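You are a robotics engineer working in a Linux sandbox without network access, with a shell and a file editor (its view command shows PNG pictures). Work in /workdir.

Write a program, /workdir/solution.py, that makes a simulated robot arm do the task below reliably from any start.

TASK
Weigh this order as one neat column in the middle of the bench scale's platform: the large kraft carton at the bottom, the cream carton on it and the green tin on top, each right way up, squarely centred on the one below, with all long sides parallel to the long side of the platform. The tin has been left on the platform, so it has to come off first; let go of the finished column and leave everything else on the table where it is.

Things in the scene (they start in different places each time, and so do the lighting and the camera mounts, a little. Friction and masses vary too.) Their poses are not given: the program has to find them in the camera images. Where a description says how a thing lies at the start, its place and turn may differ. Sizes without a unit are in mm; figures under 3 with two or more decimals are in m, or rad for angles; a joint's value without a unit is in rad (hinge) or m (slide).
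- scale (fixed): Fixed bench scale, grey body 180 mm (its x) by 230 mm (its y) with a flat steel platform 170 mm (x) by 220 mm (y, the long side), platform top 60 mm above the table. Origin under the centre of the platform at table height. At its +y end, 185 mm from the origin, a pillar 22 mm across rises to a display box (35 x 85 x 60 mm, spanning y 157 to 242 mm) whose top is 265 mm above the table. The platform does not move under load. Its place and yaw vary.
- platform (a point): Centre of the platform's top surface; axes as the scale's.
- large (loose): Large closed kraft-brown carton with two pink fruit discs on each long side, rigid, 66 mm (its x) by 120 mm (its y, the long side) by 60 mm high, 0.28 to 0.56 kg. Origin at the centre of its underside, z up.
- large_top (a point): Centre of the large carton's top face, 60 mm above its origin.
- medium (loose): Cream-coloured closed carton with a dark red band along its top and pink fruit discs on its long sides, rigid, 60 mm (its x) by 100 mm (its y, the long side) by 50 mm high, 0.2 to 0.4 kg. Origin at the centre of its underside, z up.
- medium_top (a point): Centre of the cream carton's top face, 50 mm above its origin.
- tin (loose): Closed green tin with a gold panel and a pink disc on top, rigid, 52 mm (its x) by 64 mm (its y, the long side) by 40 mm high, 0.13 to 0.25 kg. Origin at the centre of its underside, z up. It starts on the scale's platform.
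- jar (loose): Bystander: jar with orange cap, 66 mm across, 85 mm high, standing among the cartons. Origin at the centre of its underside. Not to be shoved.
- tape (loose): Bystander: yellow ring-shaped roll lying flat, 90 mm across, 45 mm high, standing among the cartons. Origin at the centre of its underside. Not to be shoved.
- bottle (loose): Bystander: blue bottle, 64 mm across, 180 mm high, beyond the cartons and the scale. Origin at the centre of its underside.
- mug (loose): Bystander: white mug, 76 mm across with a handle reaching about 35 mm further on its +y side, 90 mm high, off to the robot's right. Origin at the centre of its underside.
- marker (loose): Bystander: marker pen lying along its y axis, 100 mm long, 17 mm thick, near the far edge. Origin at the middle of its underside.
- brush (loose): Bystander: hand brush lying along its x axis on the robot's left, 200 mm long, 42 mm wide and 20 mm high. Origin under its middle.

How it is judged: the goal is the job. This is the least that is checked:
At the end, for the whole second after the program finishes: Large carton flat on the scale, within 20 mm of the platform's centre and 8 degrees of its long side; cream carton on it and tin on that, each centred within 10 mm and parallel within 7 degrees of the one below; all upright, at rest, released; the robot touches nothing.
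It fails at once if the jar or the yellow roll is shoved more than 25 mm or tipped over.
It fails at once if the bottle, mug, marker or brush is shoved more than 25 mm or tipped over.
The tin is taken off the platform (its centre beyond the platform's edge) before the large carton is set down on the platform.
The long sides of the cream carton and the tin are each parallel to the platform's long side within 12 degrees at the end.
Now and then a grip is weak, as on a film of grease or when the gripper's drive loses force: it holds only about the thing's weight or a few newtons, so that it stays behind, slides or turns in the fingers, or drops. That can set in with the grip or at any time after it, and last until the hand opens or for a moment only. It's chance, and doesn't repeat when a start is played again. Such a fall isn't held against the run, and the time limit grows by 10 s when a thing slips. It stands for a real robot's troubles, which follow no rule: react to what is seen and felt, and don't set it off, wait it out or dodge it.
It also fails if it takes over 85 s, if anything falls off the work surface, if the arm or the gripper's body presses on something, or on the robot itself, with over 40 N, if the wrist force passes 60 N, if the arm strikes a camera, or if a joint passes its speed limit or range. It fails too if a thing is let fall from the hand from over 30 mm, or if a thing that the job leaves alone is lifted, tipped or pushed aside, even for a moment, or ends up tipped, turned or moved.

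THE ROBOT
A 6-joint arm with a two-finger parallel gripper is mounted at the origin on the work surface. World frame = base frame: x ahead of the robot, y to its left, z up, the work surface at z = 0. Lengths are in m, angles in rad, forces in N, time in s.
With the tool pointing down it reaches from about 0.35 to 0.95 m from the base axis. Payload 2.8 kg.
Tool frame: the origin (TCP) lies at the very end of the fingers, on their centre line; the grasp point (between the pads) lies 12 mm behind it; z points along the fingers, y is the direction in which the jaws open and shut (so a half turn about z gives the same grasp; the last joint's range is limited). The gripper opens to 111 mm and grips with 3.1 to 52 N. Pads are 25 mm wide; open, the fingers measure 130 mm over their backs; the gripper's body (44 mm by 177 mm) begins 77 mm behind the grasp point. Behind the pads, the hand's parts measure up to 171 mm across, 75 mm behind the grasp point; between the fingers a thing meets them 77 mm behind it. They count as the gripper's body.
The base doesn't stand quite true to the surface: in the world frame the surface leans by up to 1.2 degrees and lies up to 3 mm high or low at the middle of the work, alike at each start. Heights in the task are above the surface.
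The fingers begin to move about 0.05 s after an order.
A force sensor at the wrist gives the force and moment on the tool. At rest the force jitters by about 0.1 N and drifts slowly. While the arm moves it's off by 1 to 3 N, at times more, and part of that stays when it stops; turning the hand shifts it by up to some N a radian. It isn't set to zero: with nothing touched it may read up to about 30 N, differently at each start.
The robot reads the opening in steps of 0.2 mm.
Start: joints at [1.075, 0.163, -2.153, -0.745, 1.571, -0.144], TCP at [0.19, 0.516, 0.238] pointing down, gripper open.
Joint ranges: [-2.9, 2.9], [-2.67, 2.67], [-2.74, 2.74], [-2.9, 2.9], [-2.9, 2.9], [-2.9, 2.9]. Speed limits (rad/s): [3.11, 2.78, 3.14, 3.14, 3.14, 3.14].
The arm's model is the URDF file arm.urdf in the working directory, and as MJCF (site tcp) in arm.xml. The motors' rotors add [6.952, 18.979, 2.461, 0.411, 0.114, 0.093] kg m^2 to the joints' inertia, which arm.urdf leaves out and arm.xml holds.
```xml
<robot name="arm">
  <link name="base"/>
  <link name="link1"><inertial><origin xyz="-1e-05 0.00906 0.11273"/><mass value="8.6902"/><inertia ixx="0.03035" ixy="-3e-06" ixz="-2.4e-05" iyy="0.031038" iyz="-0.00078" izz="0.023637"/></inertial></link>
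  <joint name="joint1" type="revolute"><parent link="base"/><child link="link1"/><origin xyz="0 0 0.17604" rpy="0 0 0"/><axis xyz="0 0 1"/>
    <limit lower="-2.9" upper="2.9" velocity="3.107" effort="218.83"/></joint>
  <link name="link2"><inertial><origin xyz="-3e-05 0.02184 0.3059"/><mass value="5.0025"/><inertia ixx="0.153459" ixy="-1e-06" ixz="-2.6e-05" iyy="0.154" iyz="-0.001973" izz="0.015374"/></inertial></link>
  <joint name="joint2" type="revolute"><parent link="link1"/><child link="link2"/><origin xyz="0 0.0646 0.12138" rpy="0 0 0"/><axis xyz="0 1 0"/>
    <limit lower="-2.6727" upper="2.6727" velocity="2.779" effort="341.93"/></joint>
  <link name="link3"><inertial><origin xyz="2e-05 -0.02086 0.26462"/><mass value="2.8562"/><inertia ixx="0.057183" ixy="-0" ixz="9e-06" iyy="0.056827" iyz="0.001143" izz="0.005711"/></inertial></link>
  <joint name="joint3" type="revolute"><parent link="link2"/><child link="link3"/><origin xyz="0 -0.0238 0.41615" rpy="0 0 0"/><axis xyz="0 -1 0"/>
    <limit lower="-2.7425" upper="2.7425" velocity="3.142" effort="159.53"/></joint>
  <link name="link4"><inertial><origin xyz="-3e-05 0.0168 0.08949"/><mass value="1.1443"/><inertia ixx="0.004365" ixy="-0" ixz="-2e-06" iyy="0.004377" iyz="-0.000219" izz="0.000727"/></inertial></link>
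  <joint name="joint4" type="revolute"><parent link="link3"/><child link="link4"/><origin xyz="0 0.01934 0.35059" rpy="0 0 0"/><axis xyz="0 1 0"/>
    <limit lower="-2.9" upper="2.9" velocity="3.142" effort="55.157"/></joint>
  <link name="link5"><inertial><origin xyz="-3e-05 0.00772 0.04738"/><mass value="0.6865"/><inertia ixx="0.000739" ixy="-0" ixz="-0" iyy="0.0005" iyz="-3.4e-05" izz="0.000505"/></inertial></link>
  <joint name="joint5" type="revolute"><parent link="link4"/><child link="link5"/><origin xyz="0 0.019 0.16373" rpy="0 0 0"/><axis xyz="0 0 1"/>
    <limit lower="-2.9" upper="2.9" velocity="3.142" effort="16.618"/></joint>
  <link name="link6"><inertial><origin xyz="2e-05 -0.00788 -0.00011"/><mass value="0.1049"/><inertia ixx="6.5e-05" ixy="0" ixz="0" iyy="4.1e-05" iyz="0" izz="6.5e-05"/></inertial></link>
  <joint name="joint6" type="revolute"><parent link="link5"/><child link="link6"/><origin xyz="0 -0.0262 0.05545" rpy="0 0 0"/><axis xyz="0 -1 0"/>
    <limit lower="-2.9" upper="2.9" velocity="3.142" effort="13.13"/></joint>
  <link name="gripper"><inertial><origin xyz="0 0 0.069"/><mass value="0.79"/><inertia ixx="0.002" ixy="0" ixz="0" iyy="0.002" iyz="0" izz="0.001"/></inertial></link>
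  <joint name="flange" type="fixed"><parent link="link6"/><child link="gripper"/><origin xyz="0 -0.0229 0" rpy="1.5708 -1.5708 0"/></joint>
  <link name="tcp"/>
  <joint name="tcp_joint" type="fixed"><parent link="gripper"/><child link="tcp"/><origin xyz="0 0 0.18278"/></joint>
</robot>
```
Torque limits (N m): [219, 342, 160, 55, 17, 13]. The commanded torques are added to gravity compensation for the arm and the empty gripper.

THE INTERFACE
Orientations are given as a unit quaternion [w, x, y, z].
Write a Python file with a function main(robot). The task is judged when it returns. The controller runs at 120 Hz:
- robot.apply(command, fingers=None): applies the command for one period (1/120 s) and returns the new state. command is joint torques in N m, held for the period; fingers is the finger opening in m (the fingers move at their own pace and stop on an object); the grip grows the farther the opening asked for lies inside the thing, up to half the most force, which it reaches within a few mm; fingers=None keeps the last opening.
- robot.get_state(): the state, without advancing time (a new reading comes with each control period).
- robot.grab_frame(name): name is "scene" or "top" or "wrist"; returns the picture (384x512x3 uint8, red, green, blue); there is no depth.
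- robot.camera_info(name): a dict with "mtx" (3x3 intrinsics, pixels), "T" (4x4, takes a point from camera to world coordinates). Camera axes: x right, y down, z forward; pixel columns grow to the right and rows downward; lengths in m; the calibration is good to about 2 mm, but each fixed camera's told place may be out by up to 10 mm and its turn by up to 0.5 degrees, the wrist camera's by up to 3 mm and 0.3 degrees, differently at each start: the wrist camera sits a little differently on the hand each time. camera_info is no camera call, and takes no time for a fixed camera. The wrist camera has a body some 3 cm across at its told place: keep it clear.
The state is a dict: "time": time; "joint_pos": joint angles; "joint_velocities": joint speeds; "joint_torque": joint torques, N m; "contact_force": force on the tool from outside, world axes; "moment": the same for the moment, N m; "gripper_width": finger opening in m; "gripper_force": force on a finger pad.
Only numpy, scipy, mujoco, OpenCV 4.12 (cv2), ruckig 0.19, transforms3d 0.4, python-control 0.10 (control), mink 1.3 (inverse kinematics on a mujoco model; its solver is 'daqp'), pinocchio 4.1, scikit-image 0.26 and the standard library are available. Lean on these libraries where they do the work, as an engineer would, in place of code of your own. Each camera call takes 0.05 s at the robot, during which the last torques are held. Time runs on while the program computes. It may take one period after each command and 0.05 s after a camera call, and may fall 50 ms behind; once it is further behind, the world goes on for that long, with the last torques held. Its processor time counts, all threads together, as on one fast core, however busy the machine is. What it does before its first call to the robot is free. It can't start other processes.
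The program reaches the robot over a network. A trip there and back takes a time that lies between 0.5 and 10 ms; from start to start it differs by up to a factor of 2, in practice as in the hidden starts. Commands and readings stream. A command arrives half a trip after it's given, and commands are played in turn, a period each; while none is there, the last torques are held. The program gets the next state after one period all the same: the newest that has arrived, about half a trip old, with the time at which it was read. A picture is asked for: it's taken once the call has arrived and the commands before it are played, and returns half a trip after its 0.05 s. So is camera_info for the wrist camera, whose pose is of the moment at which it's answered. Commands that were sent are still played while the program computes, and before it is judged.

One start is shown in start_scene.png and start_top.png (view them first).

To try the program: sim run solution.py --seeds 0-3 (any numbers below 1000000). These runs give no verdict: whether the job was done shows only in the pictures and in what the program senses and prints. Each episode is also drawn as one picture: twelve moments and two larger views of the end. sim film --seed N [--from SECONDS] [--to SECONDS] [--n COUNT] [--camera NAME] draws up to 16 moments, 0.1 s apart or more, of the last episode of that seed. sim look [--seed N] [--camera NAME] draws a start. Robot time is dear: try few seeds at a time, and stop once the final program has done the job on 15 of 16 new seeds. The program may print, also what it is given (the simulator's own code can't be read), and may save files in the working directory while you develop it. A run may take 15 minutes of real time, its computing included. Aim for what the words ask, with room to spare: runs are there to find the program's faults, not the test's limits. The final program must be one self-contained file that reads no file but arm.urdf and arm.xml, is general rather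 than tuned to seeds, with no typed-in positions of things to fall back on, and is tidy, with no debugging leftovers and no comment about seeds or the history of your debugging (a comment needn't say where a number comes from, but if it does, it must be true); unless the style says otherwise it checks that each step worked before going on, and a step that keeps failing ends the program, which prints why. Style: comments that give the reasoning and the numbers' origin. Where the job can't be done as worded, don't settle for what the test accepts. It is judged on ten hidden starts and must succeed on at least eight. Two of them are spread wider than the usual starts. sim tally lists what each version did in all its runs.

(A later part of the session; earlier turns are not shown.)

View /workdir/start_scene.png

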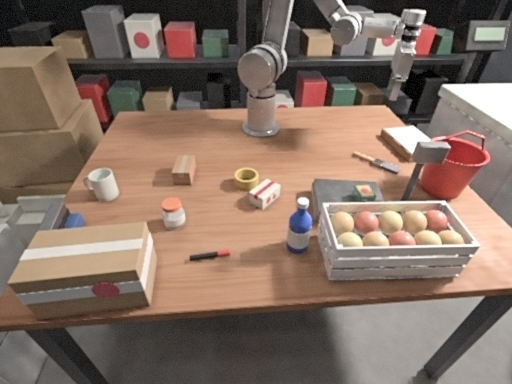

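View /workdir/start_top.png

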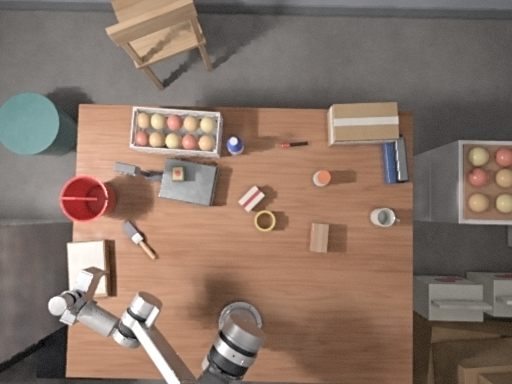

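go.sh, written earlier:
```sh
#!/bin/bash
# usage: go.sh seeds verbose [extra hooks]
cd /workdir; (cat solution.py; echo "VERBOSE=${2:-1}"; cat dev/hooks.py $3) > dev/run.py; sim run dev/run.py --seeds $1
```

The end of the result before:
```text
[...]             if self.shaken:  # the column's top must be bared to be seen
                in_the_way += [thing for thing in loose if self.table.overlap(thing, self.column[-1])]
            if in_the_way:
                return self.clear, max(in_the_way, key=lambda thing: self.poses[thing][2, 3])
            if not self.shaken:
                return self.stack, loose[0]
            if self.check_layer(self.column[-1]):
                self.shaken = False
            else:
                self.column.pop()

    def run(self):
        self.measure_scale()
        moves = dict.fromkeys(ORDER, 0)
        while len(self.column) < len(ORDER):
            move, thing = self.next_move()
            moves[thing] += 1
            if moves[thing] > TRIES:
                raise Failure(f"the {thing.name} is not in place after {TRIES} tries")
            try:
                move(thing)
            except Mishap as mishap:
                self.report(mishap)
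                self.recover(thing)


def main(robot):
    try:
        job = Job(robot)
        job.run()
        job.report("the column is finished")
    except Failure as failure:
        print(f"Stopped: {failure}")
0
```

```bash
cd /workdir; python3 - <<'E'
import sys; sys.path.insert(0,'dev'); from ed import Ed
r=Ed()
r('''    room: float       # between the hand and the nearest other thing, counted up to GAP
''','')
r('width, opening, room)))','width, opening)))')
r('before[2, 3] - 0.004:','before[2, 3] - 0.005:')
r('# true fits were seen to reach about 0.9, false ones 0.5','# true fits mostly reach 0.9, fits on the wrong thing about 0.5')
r('''        self.in_hand = np.linalg.inv(hand) @ best[0]
        return True
''','''        self.in_hand = np.linalg.inv(hand) @ best[0]
        change = np.linalg.inv(before) @ best[0]
        if abs(change[2, 3]) > 0.005 or tilt_of(change) > np.radians(5):
            self.report(f"the {self.held.name} has slid {-1000 * change[2, 3]:.0f} mm "
                        f"and turned {np.degrees(tilt_of(change)):.0f} degrees in the fingers")
        return True
''')
r('''    name: str
    size: tuple          # long side, short side, height
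    stencil: list        # (colour, region in the top face's plane, weight); see View.match
    lines: list = ()     # straight edges in the picture that lie on the top face
    solid: bool = False  # whether the lower edges of the sides show well enough to be fitted
    blur: float = 0.0006  # how far the edges in the picture may lie from those lines
    depth: float = 0.0   # TCP below the top: pads just above the centre of mass, so it hangs level
    mass: float = 0.0    # middle of the task's range
''','''    name: str
    size: tuple           # long side, short side, height
    stencil: list         # (colour, region in the top face's plane, weight); see View.match
    lines: list = ()      # straight edges in the picture that lie on the top face
    blur: float = 0.0006  # how far the edges in the picture may lie from those lines
    solid: bool = False   # whether the lower edges of the sides show well enough to be fitted
    depth: float = 0.0    # TCP below the top: pads just above the middle, so that it hangs level
    mass: float = 0.0     # middle of the task's range
''')
r('''PILLAR = box_corners((0.110, 0.200), (-0.025, 0.025), (-0.060, -0.030))''','''PILLAR_FOOT = box_corners((0.110, 0.200), (-0.025, 0.025), (-0.060, -0.030))  # judged from the pictures''')
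r('(body, PILLAR, DISPLAY)','(body, PILLAR_FOOT, DISPLAY)')
r.save()
h=Ed('dev/hooks.py'); h('g.room<0.0149 or ',''); h(' room={g.room*1000:.0f}',''); h.save()
E
(cat dev/inject.py; echo "FAULTS=[('tin',2,0.3,0.10)]"; cat <<'E'
_c=[0]
def _mh(o,s):
    r=o(s)
    if s.held is CREAM:
        _c[0]+=1
        if _c[0]==2: print('   INJECT unreadable hold'); return False
    return r
_wrap(Job,'measure_hold',_mh)
E
) > dev/inj_a.py; dev/go.sh 51 1 dev/inj_a.py; sed -n 305,345p solution.py >/dev/null; sed -n '/^PERIOD/,/^def hand_points/p' solution.py
```

```text
seed 51: ran (56.23 s, 2.23 s of it while the program computed)
  peaks (forces smoothed over 0.04 s; joint_speed as a share of its limit): {'wrist_N': 19.84, 'joint_speed': 0.58}
  printed:
       1.9 fit tin sc=0.92 q=1.00 p=[573.7 258.8  96.7] n=[ 0. -0.] yaw=91.5 d=[ 0.8  0.3 -3.3]
       1.9 fit scale sc=0.80 q=1.00 p=[604.2 211.1  58. ] n=[-0. -0.] yaw=77.1 d=[4.  0.6 1.3]
       hold True [1.0] [-1.9  1.  29.8] 0.0 0.4
       hold True [1.0] [-2.7  0.8 25.8] 0.0 -0.0
       8.3 touch at [438.8 254.2  11.4] dz=-0.8 cmd err [ 0.5 -0.1  0.5]
      8.3 s  tin taken off the platform
       10.4 fit large carton sc=0.83 q=0.92 p=[ 477.1 -361.3   54.5] n=[-0.1 -0.5] yaw=113.5 d=[ 1.9  0.3 -5.5]
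       hold True [0.83] [-0.4  0.6 35.6] 0.5 179.9
       hold True [0.98] [ 0.4  0.7 36.4] 0.1 -179.9
       18.0 touch at [605.6 211.   82.6] dz=0.9 cmd err [0.8 0.6 0.9]
       19.2 fit large carton sc=0.93 q=1.00 p=[604.2 212.3 119.2] n=[ 0.1 -0.1] yaw=-102.9 d=[-0.5 -0.9  0.1]
     19.2 s  large carton in place, 1.3 mm and 0.1 degrees off
       20.5 fit cream carton sc=0.97 q=0.90 p=[582.9  -5.8  50.8] n=[-0.3 -0.1] yaw=1.7 d=[0.6 1.1 0.8]
       hold True [0.9] [ 7.6  0.8 28.6] 0.6 -0.3
       hold True [0.92] [ 7.8  0.8 28.5] 0.6 -0.1
       INJECT unreadable hold
       30.7 touch at [448.3 375.8  18.9] dz=3.0 cmd err [0.3 0.1 0.5]
     30.7 s  the cream carton turned in the fingers and was put aside
       32.1 fit cream carton sc=0.49 q=1.00 p=[449.3 385.6  57.8] n=[-0.1 -0.2] yaw=77.1 d=[-0.4  0.5  7.8]
       33.3 fit large carton sc=0.93 q=1.00 p=[604.2 212.3 119.5] n=[0.1 0. ] yaw=-102.9 d=[-0.1  0.   0.3]
     33.3 s  large carton in place, 1.2 mm and 0.1 degrees off
       34.5 fit cream carton sc=0.96 q=1.00 p=[449.4 384.8  52. ] n=[-0.  -0.1] yaw=77.1 d=[-0.8 -0.3 -5.9]
       hold True [0.98] [-0.4  0.9 28.8] 0.4 -0.0
       hold True [0.94] [-0.5  1.  28.2] 0.4 0.1
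       40.7 touch at [605.6 212.4 140. ] dz=-1.6 cmd err [0.5 0.2 0.6]
       41.8 fit cream carton sc=1.00 q=0.92 p=[604.3 212.8 169.6] n=[ 0.1 -0. ] yaw=77.2 d=[0.6 0.4 1.3]
     41.8 s  cream carton in place, 0.6 mm and 0.1 degrees off
       43.3 fit tin sc=0.89 q=1.00 p=[437.3 253.7  35.9] n=[ 0.  -0.1] yaw=77.0 d=[-0.1  0.2 -1.3]
       hold True [1.0] [-1.   1.  29.6] 0.1 -0.1
       INJECT ('tin', 2, 0.3, 0.1) at 47.19 [0.509 0.237 0.213]
     48.4 s  the tin slipped out of the fingers
       49.5 fit tin sc=0.34 q=0.37 p=[619.7 252.6  38.2] n=[ 0. -0.] yaw=-13.0 d=[-0.6 -0.6 -1.8]
       49.5 fit tin sc=0.34 q=0.40 p=[618.  250.  112.6] n=[31.1 -8.7] yaw=-11.4 d=[-1.8 -3.5 72.6]
       49.5 fit tin sc=0.34 q=0.37 p=[604.6 212.4 238.5] n=[-0.1 -0. ] yaw=77.0 d=[-0.5 -0.3 -4.1]
       52.2 fit tin sc=0.35 q=1.00 p=[302.3 204.4  31.6] n=[-0.  0.] yaw=81.1 d=[-0.9  1.9 -8.4]
       53.4 fit cream carton sc=0.99 q=0.92 p=[608.1 212.1 169.8] n=[ 0.1 -0. ] yaw=77.0 d=[1.1 0.5 0.3]
     53.4 s  cream carton in place, 3.8 mm and 0.1 degrees off
       no grip {'clutter': False}
       no grip {}
       54.8 fit tin sc=0.84 q=1.00 p=[302.2 204.4  34.6] n=[-0.1 -0.1] yaw=81.1 d=[-0.  0.  3.]
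       no grip {'clutter': False}
       no grip {}
    Stopped: there is no room for the hand at the tin
    data/r_2155867_28408.pkl
seed 51 drawn, picture: /workdir/pics/film_18_51.png
1 run
PERIOD = 1 / 120
FULLY_OPEN = 0.111
GRIP_FORCE = 26.0  # on a pad, with the opening asked for well inside the thing
PAD_HEIGHT = 0.012  # middle of the pads above the TCP
SPEED_LIMITS = np.array([3.11, 2.78, 3.14, 3.14, 3.14, 3.14])
# Joint friction (N m, N m s), fitted to logged torques. Joint 5 does not move while the fingers
# point down; its figures are a guess between its neighbours'.
DRY_FRICTION = np.array([14.8, 22.5, 11.2, 4.15, 1.0, 0.71])
WET_FRICTION = np.array([14.8, 24.9, 6.4, 2.0, 0.5, 0.3])
BANDWIDTH = 22.0   # rad/s; leaves phase margin for some 20 ms of network and sampling delay
TOUCH_FORCE = 5.0   # over the sensor's 1 to 3 N of error in motion
KNOCK_FORCE = 25.0  # well over the sensor's error in motion, well under the 40 N allowed


class Arm:
    """Computed-torque control along paths of hand poses."""

    def __init__(self, robot):
        self.model = mujoco.MjModel.from_xml_path("arm.xml")
        self.model.opt.gravity[:] = 0  # the robot adds gravity compensation itself
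        self.data = mujoco.MjData(self.model)
        self.solver = mink.Configuration(self.model)
        self.task = mink.FrameTask("tcp", "site", position_cost=1.0, orientation_cost=1.0)
        self.robot = robot
        self.state = robot.get_state()
        self.target, self.target_speed = np.array(self.state["joint_pos"]), np.zeros(6)
        hand = self.hand()
        self.pose = np.r_[hand[:3, 3], yaw_of(hand), 0.0]  # as commanded; the yaw is never wrapped
        self.integral = np.zeros(6)
        self.force = np.array(self.state["contact_force"])
        self.opening = FULLY_OPEN
        self.payload = 0.0

    def hand(self):
        """The measured hand frame."""
        self.data.qpos[:] = self.state["joint_pos"]
        mujoco.mj_kinematics(self.model, self.data)
        tool = frame(*self.data.site_xpos[0])
        tool[:3, :3] = self.data.site_xmat[0].reshape(3, 3)
        return tool @ FINGERS_DOWN

    def joint_path(self, poses):
        self.solver.update(self.target)
        joints = []
        for pose in poses:
            self.task.set_target(mink.SE3.from_matrix(frame(*pose) @ FINGERS_DOWN))
            for _ in range(10):
                step = mink.solve_ik(self.solver, [self.task], 1.0, "daqp", damping=1e-8, limits=[])
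                self.solver.integrate_inplace(step, 1.0)
                if abs(step).max() < 1e-3:
                    break
            if abs(step).max() > 1e-3 or np.any(abs(self.solver.q) > self.model.jnt_range[:, 1] - 0.012):
                raise Failure(f"the hand cannot reach {np.round(pose, 3)}")
            joints.append(self.solver.q.copy())
        return np.array(joints)

    def tick(self, position, speed, acceleration, feedback=True):
        """One control period. The newest reading answers the previous period's target."""
        error = self.target - self.state["joint_pos"]
        speed_error = self.target_speed - self.state["joint_velocities"]
        self.target, self.target_speed = position, speed
        # The integral leaks, or it would wind up against a stuck joint and make it hunt.
        self.integral += (error - 2.0 * self.integral) * PERIOD
        correction = BANDWIDTH ** 2 * (error + 4.0 * self.integral) + 1.6 * BANDWIDTH * speed_error
        self.data.qpos[:], self.data.qvel[:] = position, speed
        self.data.qacc[:] = acceleration + feedback * correction
        mujoco.mj_inverse(self.model, self.data)
        jacobian = np.zeros((3, 6))
        mujoco.mj_jacSite(self.model, self.data, jacobian, None, 0)
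        torque = self.data.qfrc_inverse + jacobian[2] * 9.81 * self.payload
        if feedback:
            # Friction is cancelled in the direction the joint should go, which at a standstill
            # is towards its target. Cancelling only 90 % keeps a joint from chattering there.
            torque += 0.9 * DRY_FRICTION * np.tanh((speed + 8.0 * error) / 0.008) + WET_FRICTION * speed
        self.state = self.robot.apply(torque, self.opening)
        self.force += 0.35 * (self.state["contact_force"] - self.force)  # smooths over 20 ms

    def wait(self, seconds):
        for _ in range(round(seconds / PERIOD)):
            self.tick(self.target, np.zeros(6), np.zeros(6))

    def rest(self):
        """Leave the arm to its friction, so that it stays put while pictures are worked on."""
        self.tick(self.target, np.zeros(6), np.zeros(6), feedback=False)

    def follow(self, poses, speed, acceleration, stop):
        """Run through evenly spaced hand poses. Brakes and returns False if stop() turns true."""
        knots = np.linspace(0, 1, len(poses))
        path, hand_path = CubicSpline(knots, self.joint_path(poses)), CubicSpline(knots, poses)
        length = np.linalg.norm(hand_path(knots, 1)[:, :3], axis=1).max() + 1e-4
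        turn = (abs(path(knots, 1)) / SPEED_LIMITS).max() + 1e-4
        timer, request, progress = ruckig.Ruckig(1, PERIOD), ruckig.InputParameter(1), ruckig.OutputParameter(1)
        request.target_position = [1.0]
        # No joint goes over 60 % of its speed limit, or gets there in less than 0.3 s.
        request.max_velocity = [min(speed / length, 0.6 / turn)]
        request.max_acceleration = [min(acceleration / length, 2.0 / turn)]
        request.max_jerk = [request.max_acceleration[0] / 0.1]
        stopped, result = False, ruckig.Result.Working
        while result == ruckig.Result.Working:
            if not stopped and stop():
                stopped = True
                request.control_interface = ruckig.ControlInterface.Velocity
                request.max_jerk = [request.max_jerk[0] * 4]
            result = timer.update(request, progress)
            progress.pass_to_input(request)
            s, rate, push = progress.new_position[0], progress.new_velocity[0], progress.new_acceleration[0]
            self.tick(path(s), path(s, 1) * rate, path(s, 1) * push + path(s, 2) * rate ** 2)
        self.pose = hand_path(s)
        self.rest()
        return not stopped

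    def line_to(self, pose):
        return np.linspace(self.pose, pose, 6)

    def line_to_height(self, z):
        return self.line_to(np.r_[self.pose[:2], z, self.pose[3:]])

    def move_fingers(self, opening):
        """Order an opening and wait until the fingers stand still, there or on a thing."""
        self.opening = opening
        self.wait(0.12)  # they start 0.05 s late
        for _ in range(50):
            before = self.state["gripper_width"]
            self.wait(0.05)
            if abs(self.state["gripper_width"] - before) < 0.0003:
                break
        self.rest()


# ---------------------------------------------------------------------------- keeping clear

CELL = 0.003
MAP_CORNER, MAP_SHAPE = np.array([0.05, -0.75]), (330, 500)
WORK_CENTRE, WORK_REACH = (0.54, 0.0), np.array([0.32, 0.56])  # what the arm can reach in front
FOLDED_REACH = 0.400   # nearer the base, joint 3 runs out of range with the fingers down and low
NEAREST_REACH = 0.410  # kept to where there is a choice
CLUTTER_HEIGHT = 0.14  # for large things that the task does not list; small ones lie flat
FLAT_HEIGHT = 0.025    # covers the marker (17 mm) and the brush (20 mm)


def hand_points(opening):
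```

```bash
cd /workdir; python3 - <<'E'
import sys; sys.path.insert(0,'dev'); from ed import Ed
r=Ed()
r('f"there is no room for the hand at the {thing.name}"','f"the {thing.name} is too near the base or other things to be gripped"')
r('''    def free_spot(self, thing, near):
        """The place nearest to `near` with room for the thing, the open fingers and the hand."""''','''    def free_spot(self, thing, near, overhang):
        """The place nearest to `near` with room for the thing, the open fingers and the hand.

        `overhang` is how far beside the thing the wrist is, which may be towards the base.
        """''')
r('''        cost[(abs(np.hypot(x, y) - 0.6) > 0.6 - NEAREST_REACH - 0.015) | (x < 0.25)] = np.inf
''','''        radius = np.hypot(x, y)  # well within reach, and in front, where the top camera sees
        cost[(radius < NEAREST_REACH + 0.015 + overhang) | (radius > 0.8) | (x < 0.25)] = np.inf
''')
r('''        place[:2] = self.table.free_spot(self.held, place)
''','''        wrist = transform(frame(lean=self.arm.pose[4]), [0, 0, WRIST_HEIGHT])
        place[:2] = self.table.free_spot(self.held, place, abs(wrist[0] - self.hanging()[0, 3]))
''')
r('''FULLY_OPEN = 0.111
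GRIP_FORCE = 26.0  # on a pad, with the opening asked for well inside the thing
PAD_HEIGHT = 0.012  # middle of the pads above the TCP
''','''FULLY_OPEN = 0.111
GRIP_FORCE = 26.0     # on a pad, with the opening asked for well inside the thing
PAD_HEIGHT = 0.012    # middle of the pads above the TCP
WRIST_HEIGHT = 0.232  # axis of joint 5 above the TCP, from arm.urdf
''')
r('BANDWIDTH = 22.0   #','BANDWIDTH = 22.0    #')
r.save()
E
sed -i 's/g.room<.012 or //; s/ room={g.room\*1e3:.0f}//' dev/dry.py; python3 dev/dry.py | awk '{print $2}' | sort | uniq -c; python3 -m pyflakes solution.py; sim run solution.py --seeds 1001-1004
```

```text
     70 ok
seed 1001: ran (38.29 s, 1.32 s of it while the program computed)
  peaks (forces smoothed over 0.04 s; joint_speed as a share of its limit): {'wrist_N': 6.11, 'joint_speed': 0.6}
  printed:
      9.3 s  tin taken off the platform
     18.9 s  large carton in place, 1.2 mm and 0.2 degrees off
     27.8 s  cream carton in place, 0.9 mm and 0.2 degrees off
     37.0 s  tin in place, 0.4 mm and 0.0 degrees off
     37.0 s  the column is finished
seed 1002: ran (36.83 s, 1.32 s of it while the program computed)
  peaks (forces smoothed over 0.04 s; joint_speed as a share of its limit): {'wrist_N': 7.46, 'joint_speed': 0.59}
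  printed:
      8.2 s  tin taken off the platform
     17.8 s  large carton in place, 1.0 mm and 0.0 degrees off
     26.6 s  cream carton in place, 0.7 mm and 0.0 degrees off
     32.7 s  the tin has slid 6 mm and turned 0 degrees in the fingers
     35.5 s  tin in place, 0.8 mm and 0.0 degrees off
     35.5 s  the column is finished
seed 1003: ran (37.64 s, 1.32 s of it while the program computed)
  peaks (forces smoothed over 0.04 s; joint_speed as a share of its limit): {'wrist_N': 7.46, 'joint_speed': 0.6}
  printed:
      8.4 s  tin taken off the platform
     18.0 s  large carton in place, 0.5 mm and 0.1 degrees off
     27.0 s  cream carton in place, 0.2 mm and 0.0 degrees off
     36.3 s  tin in place, 1.2 mm and 0.0 degrees off
     36.3 s  the column is finished
seed 1004: ran (40.65 s, 1.36 s of it while the program computed)
  peaks (forces smoothed over 0.04 s; joint_speed as a share of its limit): {'wrist_N': 6.03, 'joint_speed': 0.6}
  printed:
     10.8 s  tin taken off the platform
     19.1 s  the large carton has slid 6 mm and turned 1 degrees in the fingers
     21.9 s  large carton in place, 1.2 mm and 0.0 degrees off
     30.2 s  cream carton in place, 0.7 mm and 0.0 degrees off
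     39.3 s  tin in place, 1.0 mm and 0.0 degrees off
     39.3 s  the column is finished
seed 1001 drawn, picture: /workdir/pics/film_22_1001.png
seed 1002 drawn, picture: /workdir/pics/film_22_1002.png
seed 1003 drawn, picture: /workdir/pics/film_22_1003.png
seed 1004 drawn, picture: /workdir/pics/film_22_1004.png
4 run
```

```bash
cd /workdir; sim run solution.py --seeds 1005-1008; cat > dev/ends.py <<'E'
import sys,cv2,glob,os,numpy as np
o=[]
for s in sys.argv[1:]:
    im=cv2.imread(max(glob.glob(f'pics/film_*_{s}.png'),key=os.path.getmtime))
    a=im[675:1045,130:480]; b=cv2.resize(im[470:600,990:1180],(540,370),interpolation=cv2.INTER_CUBIC)
    t=np.hstack([a,b]); cv2.putText(t,s,(5,25),0,.8,(255,255,255),2); o.append(t)
cv2.imwrite('m.png',np.vstack([np.hstack(o[i:i+2]) for i in range(0,len(o),2)]))
E
python3 dev/ends.py $(seq 1001 1008); sim film --seed 1004 --from 14 --to 19.2 --n 16 --camera wrist
```

View /workdir/m.png

```text
seed 1005: ran (37.57 s, 1.36 s of it while the program computed)
  peaks (forces smoothed over 0.04 s; joint_speed as a share of its limit): {'wrist_N': 5.65, 'joint_speed': 0.6}
  printed:
      8.9 s  tin taken off the platform
     18.6 s  large carton in place, 0.3 mm and 0.1 degrees off
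     27.1 s  cream carton in place, 0.4 mm and 0.1 degrees off
     36.3 s  tin in place, 1.6 mm and 0.0 degrees off
     36.3 s  the column is finished
seed 1006: ran (38.68 s, 1.38 s of it while the program computed)
  peaks (forces smoothed over 0.04 s; joint_speed as a share of its limit): {'wrist_N': 7.15, 'joint_speed': 0.6}
  printed:
      8.9 s  tin taken off the platform
     19.6 s  large carton in place, 0.9 mm and 0.0 degrees off
     28.3 s  cream carton in place, 1.0 mm and 0.1 degrees off
     37.3 s  tin in place, 1.6 mm and 0.1 degrees off
     37.3 s  the column is finished
seed 1007: ran (41.28 s, 1.34 s of it while the program computed)
  peaks (forces smoothed over 0.04 s; joint_speed as a share of its limit): {'wrist_N': 4.8, 'joint_speed': 0.6}
  printed:
      9.0 s  tin taken off the platform
     21.5 s  large carton in place, 0.5 mm and 0.1 degrees off
     30.9 s  cream carton in place, 0.6 mm and 0.0 degrees off
     40.0 s  tin in place, 1.5 mm and 0.1 degrees off
     40.0 s  the column is finished
seed 1008: ran (42.58 s, 1.32 s of it while the program computed)
  peaks (forces smoothed over 0.04 s; joint_speed as a share of its limit): {'wrist_N': 7.3, 'joint_speed': 0.6}
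  printed:
      8.4 s  tin taken off the platform
     21.5 s  large carton in place, 0.9 mm and 0.1 degrees off
     31.9 s  cream carton in place, 0.4 mm and 0.2 degrees off
     41.3 s  tin in place, 0.9 mm and 0.1 degrees off
     41.3 s  the column is finished
seed 1005 drawn, picture: /workdir/pics/film_26_1005.png
seed 1006 drawn, picture: /workdir/pics/film_26_1006.png
seed 1007 drawn, picture: /workdir/pics/film_26_1007.png
seed 1008 drawn, picture: /workdir/pics/film_26_1008.png
4 run
picture: /workdir/pics/part_2_1004.png
```

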